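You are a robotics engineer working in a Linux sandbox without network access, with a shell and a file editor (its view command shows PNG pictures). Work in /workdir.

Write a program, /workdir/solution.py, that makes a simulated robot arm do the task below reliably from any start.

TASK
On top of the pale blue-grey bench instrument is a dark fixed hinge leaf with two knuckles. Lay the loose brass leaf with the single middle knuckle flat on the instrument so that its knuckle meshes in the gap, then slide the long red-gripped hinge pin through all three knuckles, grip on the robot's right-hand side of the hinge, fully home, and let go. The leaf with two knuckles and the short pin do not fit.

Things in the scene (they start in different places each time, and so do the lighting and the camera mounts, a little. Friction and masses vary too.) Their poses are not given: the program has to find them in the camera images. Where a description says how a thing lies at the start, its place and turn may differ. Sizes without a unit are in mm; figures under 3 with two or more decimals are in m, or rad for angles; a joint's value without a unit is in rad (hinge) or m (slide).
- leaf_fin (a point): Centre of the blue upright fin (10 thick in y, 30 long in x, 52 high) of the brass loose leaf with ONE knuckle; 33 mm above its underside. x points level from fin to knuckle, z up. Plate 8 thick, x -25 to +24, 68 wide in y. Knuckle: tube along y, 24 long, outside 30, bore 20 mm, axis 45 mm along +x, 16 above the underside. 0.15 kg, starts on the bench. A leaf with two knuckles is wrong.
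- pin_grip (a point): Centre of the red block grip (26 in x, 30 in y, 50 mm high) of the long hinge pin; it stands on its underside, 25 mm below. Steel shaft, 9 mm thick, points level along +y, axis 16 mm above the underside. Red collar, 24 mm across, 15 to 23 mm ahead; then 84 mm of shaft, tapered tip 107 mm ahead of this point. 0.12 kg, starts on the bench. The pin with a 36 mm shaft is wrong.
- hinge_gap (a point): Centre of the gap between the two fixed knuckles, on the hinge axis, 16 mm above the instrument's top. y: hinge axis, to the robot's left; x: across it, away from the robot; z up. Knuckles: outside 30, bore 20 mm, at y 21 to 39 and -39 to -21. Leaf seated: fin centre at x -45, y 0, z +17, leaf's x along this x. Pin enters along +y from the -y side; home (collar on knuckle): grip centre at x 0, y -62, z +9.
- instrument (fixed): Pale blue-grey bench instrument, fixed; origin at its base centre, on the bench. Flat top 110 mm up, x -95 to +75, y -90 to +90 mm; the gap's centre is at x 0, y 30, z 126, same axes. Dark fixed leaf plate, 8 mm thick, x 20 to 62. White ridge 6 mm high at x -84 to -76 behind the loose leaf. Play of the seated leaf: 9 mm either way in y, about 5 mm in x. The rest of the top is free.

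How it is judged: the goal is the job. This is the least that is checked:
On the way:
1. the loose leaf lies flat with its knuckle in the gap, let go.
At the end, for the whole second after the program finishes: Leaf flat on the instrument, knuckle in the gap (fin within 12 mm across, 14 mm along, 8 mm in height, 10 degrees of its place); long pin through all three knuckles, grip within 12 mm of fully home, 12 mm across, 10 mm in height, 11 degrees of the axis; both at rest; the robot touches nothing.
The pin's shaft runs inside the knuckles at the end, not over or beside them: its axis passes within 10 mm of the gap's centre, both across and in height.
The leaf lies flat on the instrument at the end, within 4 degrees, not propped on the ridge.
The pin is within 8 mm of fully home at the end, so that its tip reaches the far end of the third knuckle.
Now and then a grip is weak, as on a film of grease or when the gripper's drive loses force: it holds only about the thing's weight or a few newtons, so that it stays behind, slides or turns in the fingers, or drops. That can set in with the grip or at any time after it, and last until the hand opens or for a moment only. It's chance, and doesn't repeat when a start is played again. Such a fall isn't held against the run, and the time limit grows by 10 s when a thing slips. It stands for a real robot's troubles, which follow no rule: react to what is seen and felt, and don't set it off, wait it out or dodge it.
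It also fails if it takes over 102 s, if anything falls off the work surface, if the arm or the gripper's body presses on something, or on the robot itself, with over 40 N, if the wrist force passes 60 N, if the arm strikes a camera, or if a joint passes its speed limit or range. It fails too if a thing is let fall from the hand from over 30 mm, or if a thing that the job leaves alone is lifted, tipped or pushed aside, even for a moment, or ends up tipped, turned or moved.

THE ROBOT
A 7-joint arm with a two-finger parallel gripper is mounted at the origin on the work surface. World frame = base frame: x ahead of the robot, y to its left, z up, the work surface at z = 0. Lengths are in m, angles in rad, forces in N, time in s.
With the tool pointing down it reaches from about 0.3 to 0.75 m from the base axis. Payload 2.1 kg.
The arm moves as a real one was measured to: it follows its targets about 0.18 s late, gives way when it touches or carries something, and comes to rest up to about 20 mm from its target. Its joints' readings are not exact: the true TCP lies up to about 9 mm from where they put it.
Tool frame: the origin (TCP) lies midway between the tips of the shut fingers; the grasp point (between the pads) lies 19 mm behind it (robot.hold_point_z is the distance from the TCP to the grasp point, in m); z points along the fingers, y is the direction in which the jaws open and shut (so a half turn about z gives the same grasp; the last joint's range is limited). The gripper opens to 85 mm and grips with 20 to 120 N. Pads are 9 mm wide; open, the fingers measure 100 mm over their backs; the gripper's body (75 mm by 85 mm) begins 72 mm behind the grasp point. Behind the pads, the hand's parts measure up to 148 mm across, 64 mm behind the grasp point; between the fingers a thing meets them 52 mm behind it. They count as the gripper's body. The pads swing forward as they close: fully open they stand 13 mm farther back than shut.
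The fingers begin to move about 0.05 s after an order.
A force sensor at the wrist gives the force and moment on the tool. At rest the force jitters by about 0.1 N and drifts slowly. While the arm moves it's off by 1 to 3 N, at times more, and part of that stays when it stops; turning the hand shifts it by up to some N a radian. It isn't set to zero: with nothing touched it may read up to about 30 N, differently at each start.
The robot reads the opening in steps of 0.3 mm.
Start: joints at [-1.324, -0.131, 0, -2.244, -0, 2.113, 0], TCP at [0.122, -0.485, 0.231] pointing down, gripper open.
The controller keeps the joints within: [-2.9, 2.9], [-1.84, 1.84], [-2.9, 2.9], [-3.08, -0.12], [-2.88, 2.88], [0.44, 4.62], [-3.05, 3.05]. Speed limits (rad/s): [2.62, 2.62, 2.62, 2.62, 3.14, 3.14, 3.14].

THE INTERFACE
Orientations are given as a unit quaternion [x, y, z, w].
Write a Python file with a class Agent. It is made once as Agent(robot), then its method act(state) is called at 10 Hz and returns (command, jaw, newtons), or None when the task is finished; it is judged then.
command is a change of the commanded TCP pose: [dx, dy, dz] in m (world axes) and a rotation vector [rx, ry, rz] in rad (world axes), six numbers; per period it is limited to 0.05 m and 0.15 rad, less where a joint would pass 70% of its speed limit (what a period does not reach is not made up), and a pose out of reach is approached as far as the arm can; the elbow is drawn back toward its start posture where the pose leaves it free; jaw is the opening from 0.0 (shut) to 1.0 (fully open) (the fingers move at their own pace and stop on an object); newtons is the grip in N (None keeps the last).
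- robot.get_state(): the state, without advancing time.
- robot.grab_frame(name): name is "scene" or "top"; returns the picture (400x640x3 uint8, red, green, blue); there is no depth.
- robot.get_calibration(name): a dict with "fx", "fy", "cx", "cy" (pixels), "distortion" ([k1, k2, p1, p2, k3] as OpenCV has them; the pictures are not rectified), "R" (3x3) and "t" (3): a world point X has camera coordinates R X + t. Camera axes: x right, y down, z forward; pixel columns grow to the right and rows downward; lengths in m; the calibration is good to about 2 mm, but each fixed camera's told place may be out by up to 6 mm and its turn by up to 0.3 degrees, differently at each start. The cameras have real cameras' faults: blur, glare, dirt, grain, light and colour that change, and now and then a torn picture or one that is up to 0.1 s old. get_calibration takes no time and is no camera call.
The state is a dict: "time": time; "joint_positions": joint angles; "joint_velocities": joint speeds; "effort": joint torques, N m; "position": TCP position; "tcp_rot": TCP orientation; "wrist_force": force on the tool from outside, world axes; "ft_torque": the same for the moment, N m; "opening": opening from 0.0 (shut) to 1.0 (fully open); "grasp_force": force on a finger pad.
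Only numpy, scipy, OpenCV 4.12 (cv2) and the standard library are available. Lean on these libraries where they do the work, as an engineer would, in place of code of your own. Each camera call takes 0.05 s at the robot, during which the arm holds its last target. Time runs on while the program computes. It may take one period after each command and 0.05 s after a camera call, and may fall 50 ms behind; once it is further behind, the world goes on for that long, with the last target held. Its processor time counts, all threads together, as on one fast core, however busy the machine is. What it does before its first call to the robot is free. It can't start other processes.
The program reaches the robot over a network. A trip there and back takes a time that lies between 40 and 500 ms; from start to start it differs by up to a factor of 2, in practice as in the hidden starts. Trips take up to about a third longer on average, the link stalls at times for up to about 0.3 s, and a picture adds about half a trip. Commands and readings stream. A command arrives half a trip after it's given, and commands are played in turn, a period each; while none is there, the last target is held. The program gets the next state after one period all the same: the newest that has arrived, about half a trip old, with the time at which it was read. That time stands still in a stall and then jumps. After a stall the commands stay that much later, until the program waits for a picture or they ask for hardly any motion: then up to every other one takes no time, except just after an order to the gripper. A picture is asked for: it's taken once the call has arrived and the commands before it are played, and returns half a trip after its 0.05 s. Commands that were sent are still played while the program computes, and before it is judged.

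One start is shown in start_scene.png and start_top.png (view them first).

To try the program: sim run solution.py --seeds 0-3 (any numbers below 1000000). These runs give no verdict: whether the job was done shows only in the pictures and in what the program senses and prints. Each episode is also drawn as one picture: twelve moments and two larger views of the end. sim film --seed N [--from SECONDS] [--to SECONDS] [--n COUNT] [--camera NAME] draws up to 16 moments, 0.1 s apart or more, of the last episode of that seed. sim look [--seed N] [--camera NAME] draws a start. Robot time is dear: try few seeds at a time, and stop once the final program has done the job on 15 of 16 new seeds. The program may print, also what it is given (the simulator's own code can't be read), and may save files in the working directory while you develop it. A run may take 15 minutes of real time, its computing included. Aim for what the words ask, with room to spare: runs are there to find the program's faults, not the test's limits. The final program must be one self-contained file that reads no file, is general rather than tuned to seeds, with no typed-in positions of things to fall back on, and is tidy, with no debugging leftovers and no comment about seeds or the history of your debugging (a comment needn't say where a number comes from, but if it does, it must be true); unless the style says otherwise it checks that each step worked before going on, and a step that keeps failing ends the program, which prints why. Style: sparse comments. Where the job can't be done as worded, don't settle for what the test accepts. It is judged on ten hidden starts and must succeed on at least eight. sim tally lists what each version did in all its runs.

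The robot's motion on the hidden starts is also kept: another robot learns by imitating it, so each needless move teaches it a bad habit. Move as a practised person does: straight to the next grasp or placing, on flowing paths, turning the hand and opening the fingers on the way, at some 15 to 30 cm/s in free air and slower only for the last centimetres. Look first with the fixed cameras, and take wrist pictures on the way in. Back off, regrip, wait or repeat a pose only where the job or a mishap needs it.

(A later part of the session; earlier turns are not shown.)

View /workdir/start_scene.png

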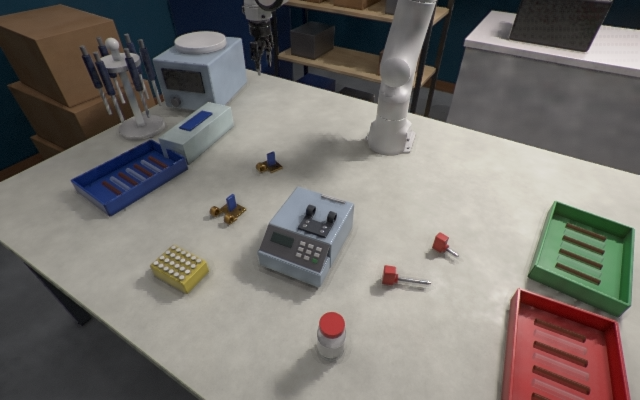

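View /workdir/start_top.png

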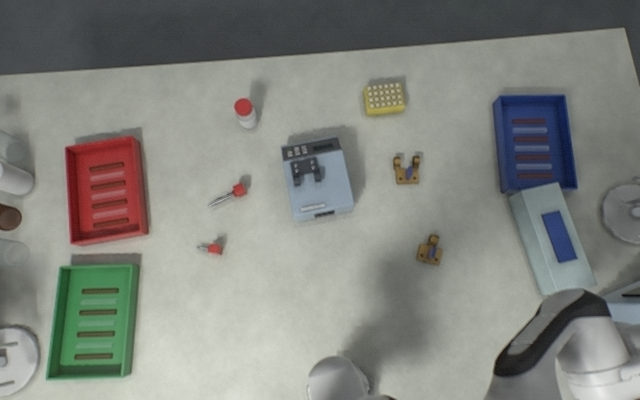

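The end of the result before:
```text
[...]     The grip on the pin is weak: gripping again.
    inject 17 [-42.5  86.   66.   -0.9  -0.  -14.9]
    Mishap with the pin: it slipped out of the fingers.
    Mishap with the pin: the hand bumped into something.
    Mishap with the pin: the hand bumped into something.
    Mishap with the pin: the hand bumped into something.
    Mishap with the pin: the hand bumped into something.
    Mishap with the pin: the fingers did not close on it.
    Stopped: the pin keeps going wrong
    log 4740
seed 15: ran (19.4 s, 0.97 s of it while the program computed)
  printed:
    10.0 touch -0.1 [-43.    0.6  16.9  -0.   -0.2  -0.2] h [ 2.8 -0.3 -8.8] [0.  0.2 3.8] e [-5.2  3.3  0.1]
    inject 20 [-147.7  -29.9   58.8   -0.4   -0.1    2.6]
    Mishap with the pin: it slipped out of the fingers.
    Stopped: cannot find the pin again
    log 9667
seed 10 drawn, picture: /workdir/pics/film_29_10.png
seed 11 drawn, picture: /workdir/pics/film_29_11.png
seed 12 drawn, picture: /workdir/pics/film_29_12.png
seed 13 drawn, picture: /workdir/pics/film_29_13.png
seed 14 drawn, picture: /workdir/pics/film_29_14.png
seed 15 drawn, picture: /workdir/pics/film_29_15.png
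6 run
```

```bash
cd /workdir/dev; cat > ends.py <<'E'
from replay import *
T=[]
for k in sys.argv[1:]:
    d=pickle.load(open('/workdir/log/r%s.pkl'%k,'rb'));L=d['log']
    ps=[p for p in d['pics'] if p[3] and 'recover' in L[p[3]-1]['w']] or d['pics'][-1:]
    im=cv2.resize(ps[0][1][125:315,190:510,::-1],None,fx=2,fy=2,interpolation=cv2.INTER_CUBIC);cv2.putText(im,k,(5,20),0,.7,(0,0,255));T.append(im)
while len(T)%3:T.append(0*T[0])
cv2.imwrite('../pics/r.png',np.vstack([np.hstack(T[i:i+3]) for i in range(0,len(T),3)]))
E
python3 ends.py 5961 28043 18618 33687 13865 5605 46810 21212 4740 9667; OMP_NUM_THREADS=1 python3 rp.py 4740 2>&1 | cut -c1-190 | head -20
```

View /workdir/pics/r.png

```text
== 4740
4.9 fit m0.96 hue0.92 dpart [-4.3  8.1 -2.1  3.4] dhand [-6.7  6.9  1.4] at [-255.5 -245.8  -95.1   -0.1   -0.     0.6] 0.08s
    res [ 9.4 -0.6  3.4  8.9  3.9] sd [1.1 1.1 1.8 1.2 1.3] surprise 2.3 cl 0.0 -> [-258.4 -247.6  -97.6   -0.1   -0.     1. ] h [-2.8 -0.  -5.4] [ 0. -0.  3.]
8.2 fit m0.93 hue0.94 dpart [ 2.   1.  -2.5  4.3] dhand [ 0.4 -1.8  0.5] at [-40.4   0.1  52.   -0.2   3.5   2.1] 0.07s
    res [ 0.5 -3.3 -3.7 -2.1 -1.9  0.4] sd [0.8 0.8 1.6 1.3 1.1 1.2] surprise 3.7 cl 0.0 -> [-39.5  -0.1  54.1  -0.    0.6   2. ] h [ 1.2 -0.5 -6.2] [ 0.  -0.8  0.7]
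11.8 fit m0.93 hue0.94 dpart [ 0.5  0.4 -0.8  2.8] dhand [ 0.3 -1.3  0.4] at [-45.2  -0.   55.   -0.1   3.1   0.2] 0.05s
    res [ 0.3 -0.9 -2.7 -0.3 -1.4  0.3] sd [0.8 0.8 1.4 1.3 1.1 1.2] surprise 2.4 cl 0.0 -> [-45.3  -0.3  55.5  -0.1   1.    0.2] h [ 0.8 -0.7 -5.3] [-0.  -1.5  0.4]
15.1 fit m0.91 hue0.93 dpart [ 0.5  0.4 -0.8  3. ] dhand [ 0.2 -1.3  0.5] at [-44.3   0.2  53.9  -0.1   4.   -0.2] 0.04s
    res [ 0.3 -1.  -3.   0.  -1.3  0.5] sd [0.8 0.8 1.6 1.3 1.1 1.2] surprise 2.3 cl 0.0 -> [-44.5  -0.1  54.4  -0.    1.4  -0. ] h [ 0.6 -0.8 -4.6] [-0.  -2.   0.3]
touch [-42.8  -0.1  22.2  -0.    0.5  -0.1]
17.1 fit m0.93 hue0.88 dpart [-2.1 -1.3  0.   1. ] dhand [-0.2 -1.1  0.7] at [-49.   -2.3  17.    0.    0.    0.8] 0.04s
20.6 fit m0.91 hue0.99 dpart [-1.3 -0.1  1.2  0. ] dhand [-0.9 -3.1  1.1] at [-64.3 235.4 -99.8  -0.   -0.  -23.2] 0.04s
    res [-0.   1.8  1.  -3.1  1.5] sd [1.  1.1 0.7 1.2 1.6] surprise 1.8 cl 12.9 -> [ -64.5  235.4 -100.    -0.    -0.   -23.7] h [  1.   -0.  -15.3] [ 0.  -0.   1.3]
21.8 fit m0.90 hue0.99 dpart [-0.2  0.2  0.1  0. ] dhand [-0.3 -1.1  0.4] at [ -64.7  236.2 -100.9   -0.    -0.   -23.2] 0.04s
    res [ 0.2  0.2  0.6 -1.1  0.5] sd [1.1 1.3 0.7 1.3 1.8] surprise 0.7 cl 11.8 -> [ -64.6  236.2 -100.8   -0.     0.   -23.2] h [  2.5  -0.  -15.1] [ 0.  -0.   0.8]
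```

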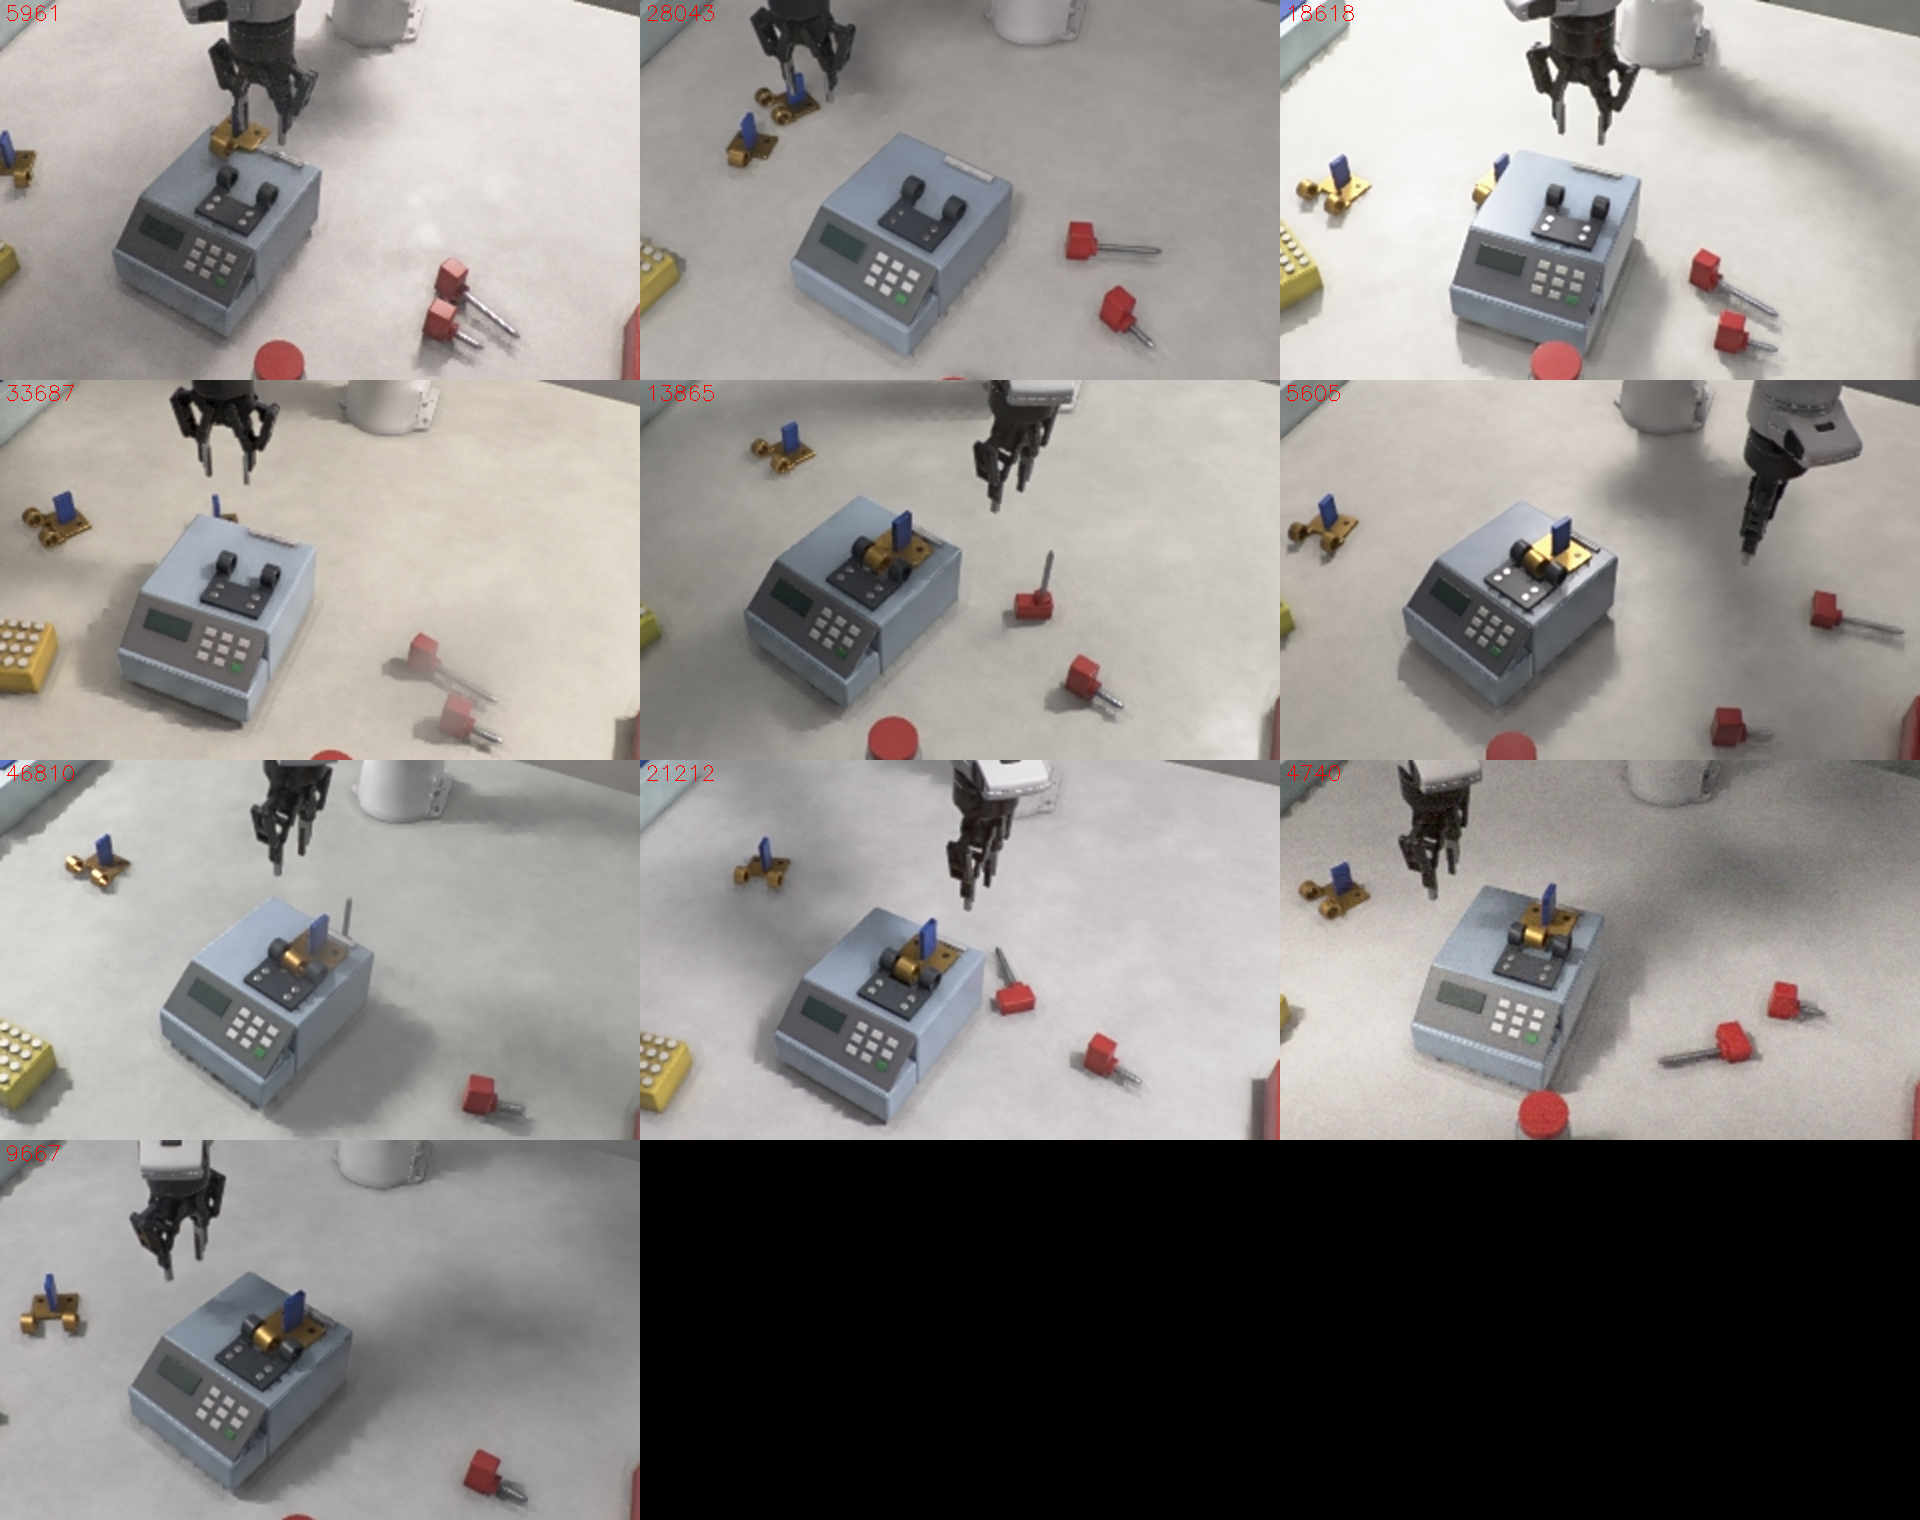

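```bash
cd /workdir/dev; python3 - <<'E'
import pickle,cv2,numpy as np,sys
sys.path.insert(0,'..')
from solution import *
np.set_printoptions(suppress=True,precision=1,linewidth=200)
d=pickle.load(open('../log/r4740.pkl','rb'));c=Camera(d['cal']['scene']);T=[]
for n,f,st,i in d['pics'][2:7]:
    u,v=c.project(st['position'])[0].astype(int);T.append(cv2.resize(f[v-35:v+25,u-27:u+27,::-1],None,fx=7,fy=7,interpolation=cv2.INTER_CUBIC))
cv2.imwrite('../pics/r.png',np.hstack(T))
for l in d['log'][24:85]:
    print('%.1f'%l['st']['time'],l['w'][-1],apply(inv(d['hinge']),l['hand'][:3,3])*1e3,l['F'],'%.1f %.1f'%(l['st']['opening']*85,l['st']['grasp_force']))
E
```

View /workdir/pics/r.png

```text
3.4 follow [-255.  -251.9  -66.1] [ 0.4  0.5 -0.6] 46.9 0.0
3.5 follow [-255.4 -252.2  -79. ] [ 0.6 -0.7 -0.2] 46.9 0.0
3.6 follow [-255.6 -251.5  -89.3] [-0.9 -0.1 -0.3] 46.9 0.0
3.7 follow [-255.5 -250.6  -96.7] [-0.5  0.1 -0.7] 46.9 0.0
3.8 settle [-255.2 -249.9 -101.1] [ 0.2 -0.1 -0.3] 46.9 0.0
3.9 settle [-254.2 -250.2 -102.9] [-0.2  0.1 -0.1] 46.9 0.0
4.0 settle [-252.6 -251.1 -103.3] [-0.1  0.   0.1] 46.9 0.0
4.1 wait [-251.4 -251.9 -103.2] [-0.1  0.   0.1] 46.9 0.0
4.2 wait [-250.7 -252.3 -103.2] [-0.3 -0.2  0. ] 46.9 0.0
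4.3 wait [-250.2 -252.5 -103.3] [-0.2 -0.1  0. ] 46.9 0.0
4.4 wait [-250.  -252.6 -103.5] [-0.2 -0.1 -0. ] 34.9 0.0
4.5 wait [-250.  -252.8 -103.5] [-0.1 -0.2  0.6] 21.3 0.0
4.6 follow [-253.1 -245.6 -100.9] [-1.1  0.1  2.5] 8.3 66.2
5.0 follow [-253.1 -245.6 -101. ] [-0.7  0.3  2.2] 8.3 66.9
5.1 follow [-253.1 -245.6 -101. ] [-0.6  0.1  1.8] 8.3 66.9
5.2 follow [-253.1 -245.6 -100.9] [-0.4 -0.   0.7] 8.3 66.9
5.3 follow [-252.9 -245.7 -100.4] [ 0.1 -0.3 -2.4] 8.3 66.4
5.4 follow [-254.1 -244.9  -96.2] [-0.9 -1.1 -2.6] 8.0 68.5
5.5 follow [-255.1 -244.3  -85.9] [ 0.8 -0.3 -1.7] 9.5 10.3
5.6 follow [-255.8 -243.8  -71.4] [ 0.4 -0.2 -1.6] 7.8 72.9
5.7 follow [-255.1 -242.5  -50.6] [-0.6  0.2 -0.8] 7.8 72.9
5.8 follow [-251.5 -239.5  -32.5] [-0.6 -1.3 -0.3] 7.8 73.0
5.9 follow [-244.2 -232.   -15.4] [-1.7 -0.5 -0.3] 7.8 73.1
6.0 follow [-232.  -217.4   -1.5] [ 0.1 -1.2  0.2] 7.8 73.1
6.1 follow [-217.8 -199.3    8.1] [ 0.1 -0.  -1. ] 7.8 73.1
6.2 follow [-202.4 -179.7   16. ] [ 1.1  1.1 -0.5] 7.8 73.1
6.3 follow [-187.3 -160.5   23.7] [-1.3  0.6 -0.9] 7.8 73.1
6.4 follow [-172.5 -142.1   31.9] [0.7 0.3 1.2] 7.8 73.1
6.5 follow [-157.  -123.5   39.4] [ 0.8  0.2 -0. ] 7.8 73.1
6.6 follow [-141.  -104.2   46.2] [ 0.9  0.1 -0.5] 7.8 73.1
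6.7 follow [-124.9  -84.7   52.4] [0.3 0.7 0.3] 7.8 73.1
6.8 follow [-108.7  -65.5   58. ] [-0.2  0.5 -1.7] 7.8 73.1
6.9 follow [-94.  -48.1  62.4] [-0.3  0.2  0.1] 7.8 73.1
7.0 follow [-79.  -30.3  65.3] [ 0.4  0.8 -0.2] 7.8 73.1
7.1 follow [-65.5 -14.9  65. ] [1.2 0.9 0.6] 7.8 73.1
7.2 follow [-56.6  -5.5  61.5] [0.2 0.5 0.2] 7.8 73.1
7.3 follow [-52.1  -0.9  56.1] [-0.4  0.6  0.6] 7.8 73.1
7.4 settle [-49.    0.1  50.8] [ 0.  -0.3 -0.3] 7.8 73.2
7.5 settle [-47.5  -0.5  46.8] [-0.1 -0.4 -0.1] 7.8 73.2
7.6 settle [-46.8  -0.9  45.1] [-0.4 -0.1 -0.3] 7.8 73.2
7.7 settle [-45.1  -0.9  45.4] [-0.  -0.3 -0.1] 7.8 73.2
7.8 settle [-43.5  -0.7  46.3] [-0.3  0.   0. ] 7.8 73.2
7.9 follow [-40.6  -0.6  47.9] [0. 0. 0.] 7.8 73.2
8.4 follow [-40.6  -0.7  47.9] [-0.1  0.   0.3] 7.8 73.2
8.5 follow [-40.6  -0.8  47.9] [-0.2  0.   0.2] 7.8 73.2
8.6 follow [-40.6  -0.9  47.8] [-0.3 -0.   0.2] 7.8 73.2
8.7 follow [-40.7  -1.3  47.7] [0.  0.  0.4] 7.8 73.2
8.8 follow [-41.3  -1.6  47.1] [ 0.4 -0.   0.6] 7.8 73.2
8.9 follow [-42.1  -1.7  44.8] [ 0.2 -0.5  0.7] 7.8 73.2
9.0 follow [-43.4  -1.6  41. ] [ 0.3 -0.4  0.2] 7.8 73.2
9.1 follow [-45.   -1.5  36. ] [-0.5  0.1 -0.2] 7.8 73.2
9.2 follow [-45.8  -1.2  30. ] [0.1 0.  0.1] 7.8 73.2
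9.3 follow [-46.1  -0.9  23.8] [-0.5  0.4  0.1] 7.8 73.2
9.4 follow [-46.2  -0.9  18.6] [-0.5 -0.3 -0.5] 7.8 73.2
9.5 follow [-45.   -1.   17.5] [-0.5 -0.   2.8] 7.8 73.6
9.6 press [-44.5  -1.   17.3] [-1.3  0.1  4.1] 7.8 73.6
9.7 follow [-44.1  -1.   17. ] [-1.5 -0.2  5.6] 7.8 73.7
9.8 follow [-43.5  -1.1  16.8] [-2.  -0.1  7.1] 7.8 73.8
9.9 follow [-43.1  -1.1  16.8] [-1.6 -0.2  6.2] 7.8 73.9
10.0 follow [-43.   -1.1  17.1] [0.2 0.  2.1] 7.8 73.6
10.1 follow [-43.   -1.1  17.4] [ 0.4 -0.1  0.1] 7.8 73.4
```

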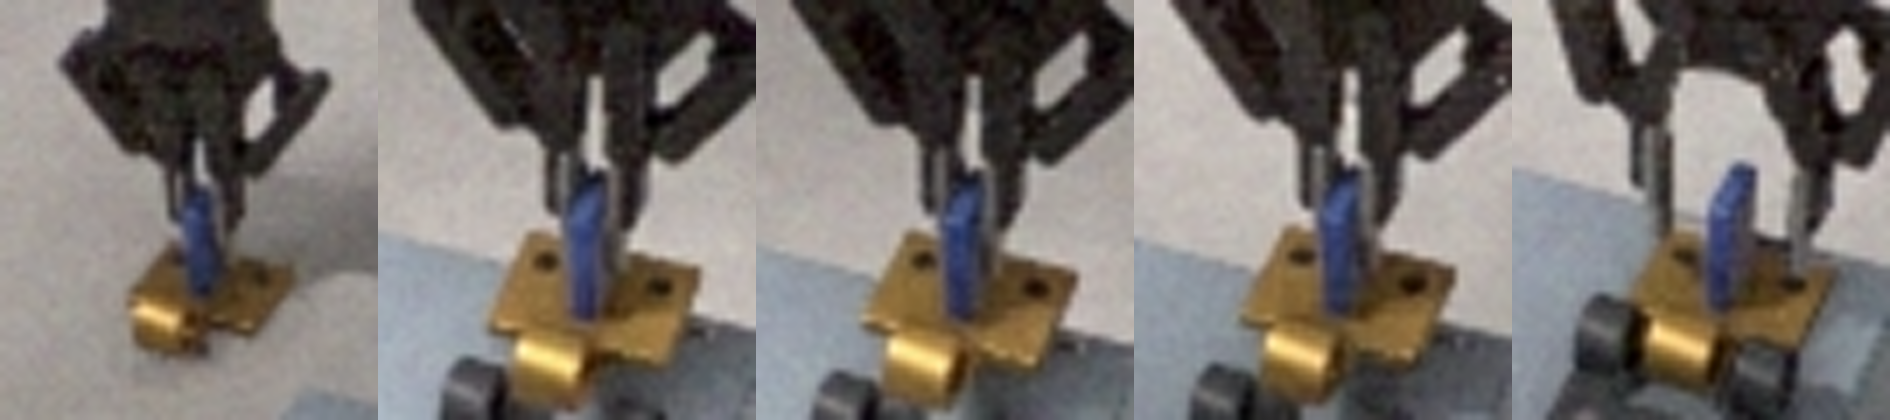

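```bash
cd /workdir/dev; cat > cal.py <<'E'
import sys,pickle,glob,io,contextlib
exec(open('/workdir/solution.py').read())
np.set_printoptions(suppress=True,precision=1,linewidth=200)
class R:
    def __init__(s,d):s.d=d;s.i=0
    def get_calibration(s,n):return s.d['cal'][n]
    def grab_frame(s,n):s.cur=s.d['pics'][s.i];s.i+=1;return s.cur[1]
    def get_state(s):return s.cur[2]
EP=[]
for fn in sorted(glob.glob('/workdir/log/r*.pkl')):
    d=pickle.load(open(fn,'rb'));r=R(d);a=Agent(r);a.survey();L=d['log'];M=[]
    fw=a.fit_with_hand
    def spy(view,sh,T,fr):
        o=fw(view,sh,T,fr);T0,J,_=kinematics(a.state['joint_positions']);A=view.camera.across(o[2][:3,3])
        if o[0]>.8:M.append((A@np.c_[J[:3],np.eye(3),T0[:3,:3]],A@(o[2]-T0)[:3,3]))
        return o
    a.fit_with_hand=spy
    try:
      while r.i<len(d['pics']):
        n,f,st,i=d['pics'][r.i];w=L[i-1]['w'];part=a.leaf if 'lay_leaf' in w else a.pin;a.state=st;a.servo=Servo(st['joint_positions']);a.aim=np.eye(4)
        if n!='scene' or 'recover' in w: break
        if 'pick' in w:
            g=a.choose_grasp(part);a.held,T=part,inv(a.hand())@part.pose;a.belief.take(nudge(T,np.r_[0,0,0,-between(inv(g),T)[3]*X]));a.look_in_hand(True);a.learn_level(part.pose[2,3]-part.height)
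        elif st['grasp_force']>3: a.look_in_hand()
        else:
            if a.held:
                a.state=[l['st'] for l in L[:i] if l['st']['grasp_force']>30][-1]
                if part is a.leaf:a.learn_level(TOP)
                part.pose=a.carried();a.held=None
            a.see_at_rest(part)
    except Exception as e: print(e)
    if len(M)>3: EP.append(M);print(fn[-10:],len(M),a.belief.x[:10]*1e3)
n=len(EP)
for sq in (0.0005,.001,.002,.004):
  A=[];b=[]
  for k,M in enumerate(EP):
    for H,z in M:
        row=np.zeros((2,13+10*n));row[:,:13]=H;row[:,13+10*k:23+10*k]=H[:,:10];A.append(row/.0008);b.append(z/.0008)
  A=np.vstack(A);b=np.concatenate(b);p=1/np.r_[[.008]*7,[.0005]*3,[.0003,.0003,.002],np.tile([sq]*7+[.003]*3,n)]
  x=np.linalg.solve(A.T@A+np.diag(p**2),A.T@b);S=A/p@(A/p).T+np.eye(len(b))
  print(sq,'common',x[:13]*1e3,'rms',np.std(A@x-b).round(2),'nll',(b@np.linalg.solve(S,b)+np.linalg.slogdet(S)[1]).round(1))
E
OMP_NUM_THREADS=1 python3 cal.py
cat > fr.py <<'E'
from replay import *
from kin import frames
np.set_printoptions(precision=2)
def grav(q):
    Fr=frames(q);z=np.array([f[:3,2] for f in Fr]);o=np.array([f[:3,3] for f in Fr]);cols=[]
    for i,f in enumerate(Fr):
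        m=(np.arange(7)<=i);cols.append(np.cross(z,f[:3,3]-o)[:,2]*m)
        for a in range(3): cols.append(np.cross(z,f[:3,a])[:,2]*m)
    return np.array(cols).T
import io,contextlib
with contextlib.redirect_stdout(io.StringIO()): import a3
xg=a3.xg
for fn in sorted(glob.glob('/workdir/log/r*.pkl')):
    L=pickle.load(open(fn,'rb'))['log']
    if len(L)<120: continue
    q=np.array([l['st']['joint_positions'] for l in L]);v=np.array([l['st']['joint_velocities'] for l in L]);acc=np.gradient(v,axis=0)*10
    Rr=np.array([l['st']['effort']-grav(x)@xg-kinematics(x)[1][2]*1.35*l['load'] for l,x in zip(L,q)]);F=np.array([norm(l['F']) for l in L])
    o=np.array([[np.median(Rr[(sg*v[:,j]>.005)&(abs(v[:,j])<.2)&(abs(acc).max(1)<.8)&(F<2),j]) for sg in(1,-1)] for j in range(7)])
    print(fn[-10:],'f',(o[:,0]-o[:,1])/2,'b',o.mean(1))
E
python3 fr.py 2>/dev/null
```

```text
r13865.pkl 5 [ 2.   1.6  1.3 -6.2  1.5 -4.4 -0.  -0.   1.3  4.3]
r17681.pkl 7 [ 0.7  1.8 -0.6 -4.1  1.8 -3.7  0.  -1.1 -2.4  1.9]
r21212.pkl 4 [ 0.7  1.1 -0.3 -4.5  1.7 -2.8  0.  -1.4  1.1  5.3]
r22924.pkl 8 [ 0.7  0.4 -0.9 -5.8  1.9 -5.5 -0.  -1.6  3.   5.7]
r38205.pkl 8 [ 0.3  3.5 -0.3 -6.5 -0.  -4.1 -0.  -0.1  5.   4.5]
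/r4740.pkl 7 [ 3.3  4.   2.7 -6.4  2.6 -1.5 -0.  -3.1  1.   4.6]
r56685.pkl 7 [ 0.8  2.5  0.5 -5.8  0.3 -3.6 -0.  -0.1  1.7  3.2]
r58974.pkl 7 [ 0.8  1.7 -0.7 -4.7  2.7 -2.9  0.  -1.  -0.1  2.7]
/r9667.pkl 4 [-0.1  2.3  0.  -7.6 -0.2 -3.7 -0.  -0.3  3.8  5.7]
0.0005 common [ -0.7   0.    0.3 -12.9   9.9   6.7   0.   -0.3   0.1   0.2  -0.1  -0.1  -3.3] rms 0.72 nll 191.3
0.001 common [ -0.4   0.1   0.1 -12.8   9.7   6.6   0.   -0.3   0.1   0.2  -0.1  -0.1  -3.3] rms 0.69 nll 192.7
0.002 common [ -0.1   0.3  -0.1 -12.4   9.2   6.    0.   -0.2   0.1   0.2  -0.1  -0.   -3.4] rms 0.65 nll 197.6
0.004 common [ -0.    0.5  -0.  -11.7   8.6   5.3   0.   -0.2   0.1   0.2  -0.1  -0.   -3.4] rms 0.58 nll 209.0
r13865.pkl f [ nan 0.85 0.8  1.06 0.88 0.56 0.51] b [  nan -1.28  0.49  0.87 -0.24 -0.   -0.  ]
r17681.pkl f [0.76 1.2  0.84 1.05 0.85 0.59 0.5 ] b [-0.46 -1.51  0.44  1.01 -0.21 -0.02 -0.  ]
r21212.pkl f [0.73 1.05 0.83 1.16 0.86 0.56 0.5 ] b [-0.46 -1.21  0.53  0.77 -0.19  0.01 -0.02]
r22924.pkl f [0.78 0.84 0.83 1.   0.86 0.56 0.5 ] b [-0.47 -1.14  0.55  0.81 -0.22  0.02 -0.02]
r28043.pkl f [0.81 1.   0.81 1.04 0.86 0.57 0.5 ] b [-0.48 -1.36  0.48  0.82 -0.26  0.03  0.  ]
r38205.pkl f [ nan 0.99 0.91 1.08 0.86 0.56 0.51] b [  nan -1.5   0.53  0.98 -0.22  0.01 -0.02]
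r46810.pkl f [ nan 0.85 0.76 0.96 0.85 0.56 0.52] b [  nan -0.92  0.38  0.87 -0.19  0.01 -0.  ]
/r4740.pkl f [0.77 1.11 0.87 1.11 0.82 0.55 0.51] b [-0.47 -0.97  0.48  0.76 -0.18 -0.    0.01]
/r5605.pkl f [ nan 0.98 0.72 1.09 0.85 0.55 0.51] b [  nan -0.96  0.41  0.8  -0.22  0.02 -0.01]
r56685.pkl f [0.75 0.75 0.86 0.95 0.88 0.55 0.49] b [-0.45 -0.96  0.48  0.85 -0.23  0.01 -0.01]
r58974.pkl f [0.83 0.79 0.88 0.96 0.83 0.56 0.51] b [-0.47 -1.02  0.44  0.83 -0.2   0.06 -0.  ]
/r9667.pkl f [ nan 1.02 0.77 0.99 0.84 0.57 0.52] b [  nan -0.92  0.39  0.87 -0.2   0.01 -0.  ]
```

```bash
cd /workdir/dev; python3 - <<'E'
from ed import *
sub("FRICTION = np","\n\ndef kinematics","""FRICTION = np.array([0.7, 0.87, 0.75, 0.93, 0.76, 0.5, 0.45])
SAG = np.array([-0.47, -1.1, 0.48, 0.84, -0.21, 0, 0])
ZERO_ERRORS = np.array([0, 0, 0, 0, 0, 0, 0]) * 1e-3
""")
rep("lead = LEAD * pace + INERTIA * (pace - between(self.trail[-2], self.trail[-1]))","lead = 0.6 * pace + np.repeat([0.9, 0], 3) * (pace - between(self.trail[-2], self.trail[-1]))")
rep("self.trim += GAIN /","self.trim += 0.2 /")
sub("    def __init__(self):\n        self.x = np.zeros(16)","    def in_hand",'''    def __init__(self):
        self.x = np.r_[ZERO_ERRORS, np.zeros(9)]
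        self.P = np.diag([0.003] * 7 + [3.5 * MM] * 3 + [1] * 6) ** 2
        self.base_turn = np.eye(3)

    def error(self, J):
        """The twist from the TCP's pose as read to its true pose."""
        return J @ self.x[self.JOINTS] + np.r_[self.x[self.OFFSET], 0, 0, 0]

''')
sub("    @staticmethod\n    def effects","    def surprise",'''    def effects(self, q):
        """How the state bears on the position of the fingers, that of the part and the part's turn."""
        T, J, _ = kinematics(q)
        R, none = T[:3, :3], np.zeros((3, 3))
        fingers, part = (J[:3] + np.cross(J[3:].T, R @ arm).T for arm in (-50 * MM * Z, self.x[self.PLACE]))
        return np.c_[fingers, np.eye(3), none, none], np.c_[part, np.eye(3), R, none], np.c_[J[3:], none, none, R]

''')
rep("return moved(T, self.belief.error(J))","return nudge(T, self.belief.error(J))")
rep("self.aim = moved(self.aim, self.belief.error(self.servo.J) - before)","self.aim = nudge(self.aim, self.belief.error(self.servo.J) - before)")
rep("reading = moved(aim, -self.belief.error(self.servo.J))","reading = nudge(aim, -self.belief.error(self.servo.J))")
rep("self.aim, self.rest_force = self.servo.sent,","self.aim, self.rest_force = self.hand(),")
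rep("self.P[10:, 10:] += np.diag([*mm(10, 0, 10), 0, 0.05, 0.01]) ** 2","self.P[10:, 10:] += np.diag([*mm(2.5, 0, 8), 0, 0.06, 0.012]) ** 2")
rep("self.belief.surprise(H, residual, noise) > 5:","(self.grip_faltered or self.belief.surprise(H, residual, noise) > 4):")
rep("            self.belief.loosen()\n","            self.belief.loosen()\n        self.grip_faltered = False\n")
rep("""    def dropped(self):
""","""    def dropped(self):
        if self.loaded and self.squeeze >= GRIP_FORCE and not self.firm():
            self.grip_faltered, self.squeeze = True, 120
""")
rep("        self.steps = self.job()","        self.grip_faltered = False\n        self.steps = self.job()")
save()
s=open('cal.py').read()
s=s[:s.index("EP=[]")]+'''
def episode(fn):
    d=pickle.load(open(fn,'rb'));r=R(d);a=Agent(r);a.survey();L=d['log'];S=[];last=0
    try:
      while r.i<len(d['pics']):
        n,f,st,i=d['pics'][r.i];w=L[i-1]['w'];part=a.leaf if 'lay_leaf' in w else a.pin;a.state=st;a.servo=Servo(st['joint_positions']);a.aim=np.eye(4)
        if n!='scene' or 'recover' in w: break
        a.grip_faltered=any(l['load'] and l['st']['grasp_force']<35 for l in L[last:i]);last=i
        if 'pick' in w:
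            g=part.grasp;a.held,T=part,inv(a.hand())@part.pose;a.belief.take(nudge(T,np.r_[0,0,0,-between(inv(g),T)[3]*X]));a.look_in_hand(True);a.learn_level(part.pose[2,3]-part.height);S.append(a.dbg[2])
        elif st['grasp_force']>3: a.look_in_hand();S.append(a.dbg[2]);S.append(a.dbg[0][2]*57.3) if part is a.pin else 0
        else:
            if a.held:
                a.state=[l['st'] for l in L[:i] if l['st']['grasp_force']>30][-1]
                if part is a.leaf:S.append(a.carried()[2,3]*1e3-143);a.learn_level(TOP)
                part.pose=a.carried();a.held=None
            a.see_at_rest(part)
    except Exception as e: print(e)
    return a.belief.x[:7],a.belief.P[:7,:7],np.array(S),a.belief.x[7:10]
for it in range(3):
    H=np.eye(7)/.007**2;g=-H@ZERO_ERRORS;W=np.eye(7)/.003**2
    for fn in sorted(glob.glob('/workdir/log/r*.pkl')):
        x,P,S,c=episode(fn);g+=W@(x-ZERO_ERRORS);H+=W-W@P@W
        if it!=1:print(fn[-10:],S,'|',(x-ZERO_ERRORS)*1e3,c*1e3)
    ZERO_ERRORS=ZERO_ERRORS+np.linalg.solve(H,g);print(ZERO_ERRORS*1e3,np.sqrt(np.diag(inv(H)))*1e3)
'''
open('cal.py','w').write(s)
E
OMP_NUM_THREADS=1 python3 cal.py
```

```text
r13865.pkl [ 1.8  1.8 -0.4  2.3  1.1] | [ 1.8  2.1  1.4 -6.   1.7 -3.6  0.1] [-0.8  0.9  4.5]
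r17681.pkl [ 0.5  2.  -0.4  3.2  1.6  0.7] | [ 0.2  1.4 -0.2 -3.6  1.  -2.3  0. ] [-2.1 -2.1  1.5]
r18618.pkl [1.1] | [ 0.5 -0.3  0.5 -0.2  0.  -0.2 -0. ] [-1.   1.9  1.9]
r21212.pkl [ 1.7  0.5  1.4 -0.7  2.9] | [ 0.5  1.4  0.  -4.1  1.1 -2.2 -0. ] [-2.   1.1  5.3]
r22924.pkl [ 2.1  0.6  2.4 -0.6  3.6  3.8  2.8] | [ 0.4  1.  -0.4 -5.4  1.  -3.6 -0. ] [-2.8  3.   5.8]
r28043.pkl [2.1] | [-0.   0.6 -0.  -1.9  0.  -1.   0. ] [-5.4  3.3  1.3]
r33687.pkl [1.8] | [ 1.   0.9  1.1 -2.1  0.2 -1.1  0. ] [-2.   5.9  1.3]
r38205.pkl [ 2.3  2.8 -1.2  2.1  2.1  1.3  1.6  1. ] | [-0.2  2.8 -0.6 -5.8 -0.2 -3.   0.1] [-1.4  5.7  4.2]
r46810.pkl [ 1.5  2.3 -0.2  2.4] | [ 1.1  1.5  1.1 -4.3  0.4 -1.3  0.1] [-1.   1.6  4. ]
/r4740.pkl [2.5 3.6 1.  1.  0.3 2.2 0.9] | [ 1.8  1.8  1.7 -4.6  1.7 -2.6  0.1] [-4.9  2.   3.7]
/r5605.pkl [2.1 2.8 0.6 2.8] | [ 1.8  1.6  1.9 -5.6  0.3 -2.6  0. ] [-5.5 -2.9  4.3]
r56685.pkl [ 1.7  2.2 -0.7  2.3  1.9  1.4] | [ 0.5  2.1  0.5 -5.4  0.4 -2.6  0. ] [-1.   1.8  2.9]
r58974.pkl [1.3 0.9 0.6 2.4 2.3 0.1] | [ 0.2  1.7 -0.5 -4.4  1.6 -2.5  0. ] [-1.7  0.3  2.5]
/r5961.pkl [1.4] | [ 0.2 -0.6  0.3 -0.4  0.1 -0.3  0. ] [-2.6  1.7  3.4]
/r9667.pkl [ 2.4  3.2 -0.1  2.4] | [-0.2  2.2 -0.1 -7.  -0.2 -2.9  0.1] [-1.3  3.7  5.3]
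[  5.7  -6.   -4.  -12.7   5.5  -2.8   1.7] [4.7 2.3 4.2 2.7 3.5 3.8 6.6]
[  5.2  -5.3  -3.6 -12.1   5.8  -4.4   1.2] [4.7 2.3 4.2 2.7 3.4 3.8 6.6]
r13865.pkl [ 0.6  1.  -0.9  0.4  0.3] | [ 0.5 -0.1  0.5 -0.4  0.4 -0.7  0.1] [0.5 1.8 3. ]
r17681.pkl [ 1.   1.4 -1.   1.6  1.   0.9] | [-0.3  0.3 -0.9  0.4  0.3  0.  -0. ] [ 0.4 -3.   1.4]
r18618.pkl [1.1] | [ 0.  -1.   0.1  1.2 -0.   0.5 -0.1] [ 1.8 -1.1  1.8]
r21212.pkl [ 1.1  0.3  1.  -1.5  1.2] | [-0.5 -0.4 -0.8  0.6  0.4  0.2  0. ] [-0.4  1.4  4. ]
r22924.pkl [ 1.2  0.5  1.3 -1.5  2.   3.6  2.7] | [-0.7 -0.1 -1.1 -0.4 -0.2 -0.6 -0. ] [-0.8  2.7  5.1]
r28043.pkl [1.] | [-0.6  0.  -0.6 -0.6 -0.1 -0.4  0. ] [-2.7  0.2  0.9]
r33687.pkl [0.4] | [ 0.4 -0.   0.5 -0.3  0.1 -0.2  0. ] [-0.   1.6  1.1]
r38205.pkl [ 1.1  1.7 -1.7  0.7  1.2  0.9  1.   0.6] | [ 0.4  1.8 -0.  -1.5 -0.3 -0.3  0. ] [0.7 3.2 3.3]
r46810.pkl [ 0.5  1.7 -0.7  1.3] | [ 0.4 -0.3  0.4  0.1 -0.1  0.6  0.1] [0.7 1.9 3.2]
/r4740.pkl [ 1.3  3.9  1.1  1.1 -0.9  0.6  0.2] | [ 1.5 -0.1  1.7 -0.3  1.  -0.3  0. ] [-2.4  1.7  3. ]
/r5605.pkl [ 1.5  2.2 -0.   1.9] | [ 1.2 -0.4  1.5 -0.8 -0.2 -0.2  0. ] [-3.6 -2.8  3.8]
r56685.pkl [ 0.4  1.3 -1.3  0.8  1.5  1.3] | [-0.1  0.9 -0.1 -0.8 -0.4 -0.   0. ] [1.5 1.3 2.8]
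r58974.pkl [1.1 1.2 0.2 1.3 1.5 0.4] | [-0.  -0.2 -0.5  0.3  1.   0.4  0. ] [ 0.9 -0.6  2.2]
/r5961.pkl [1.2] | [-0.1 -1.3 -0.   1.1  0.   0.3 -0. ] [ 0.6 -0.5  3.5]
/r9667.pkl [ 1.1  2.7 -0.5  1.7] | [-0.8  0.3 -0.7 -1.8 -0.8 -0.3  0. ] [0.5 3.8 4.6]
[  5.1  -5.2  -3.4 -12.2   5.8  -4.4   1.2] [4.7 2.3 4.2 2.7 3.4 3.8 6.6]
```

```bash
cd /workdir/dev; sed -i 's/ZERO_ERRORS = np.array(\[0, 0, 0, 0, 0, 0, 0\])/ZERO_ERRORS = np.array([4, -5.2, -2.4, -12.2, 5.8, -4.4, 0])/' ../solution.py
python3 - <<'E'
s=open('cal.py').read()
s=s[:s.index("for it in range(3)")]+'''
log=pickle.load(open('../log/exp38205.pkl','rb'))[0]
q=[l[1]['joint_positions'] for l in log if l[0]=='press' and l[1]['time']>42.6][0]
x,P,S,c=episode('/workdir/log/r38205.pkl');T,J,_=kinematics(q);print((T[:3,3]+J[:3]@x+c)*1e3,(J[:3]@x+c)*1e3,c*1e3)
'''
open('cal2.py','w').write(s)
E
python3 cal2.py
```

```text
[542.9 105.2 113.8] [-7.1  3.6 -0.8] [0.7 3.3 3.3]
```

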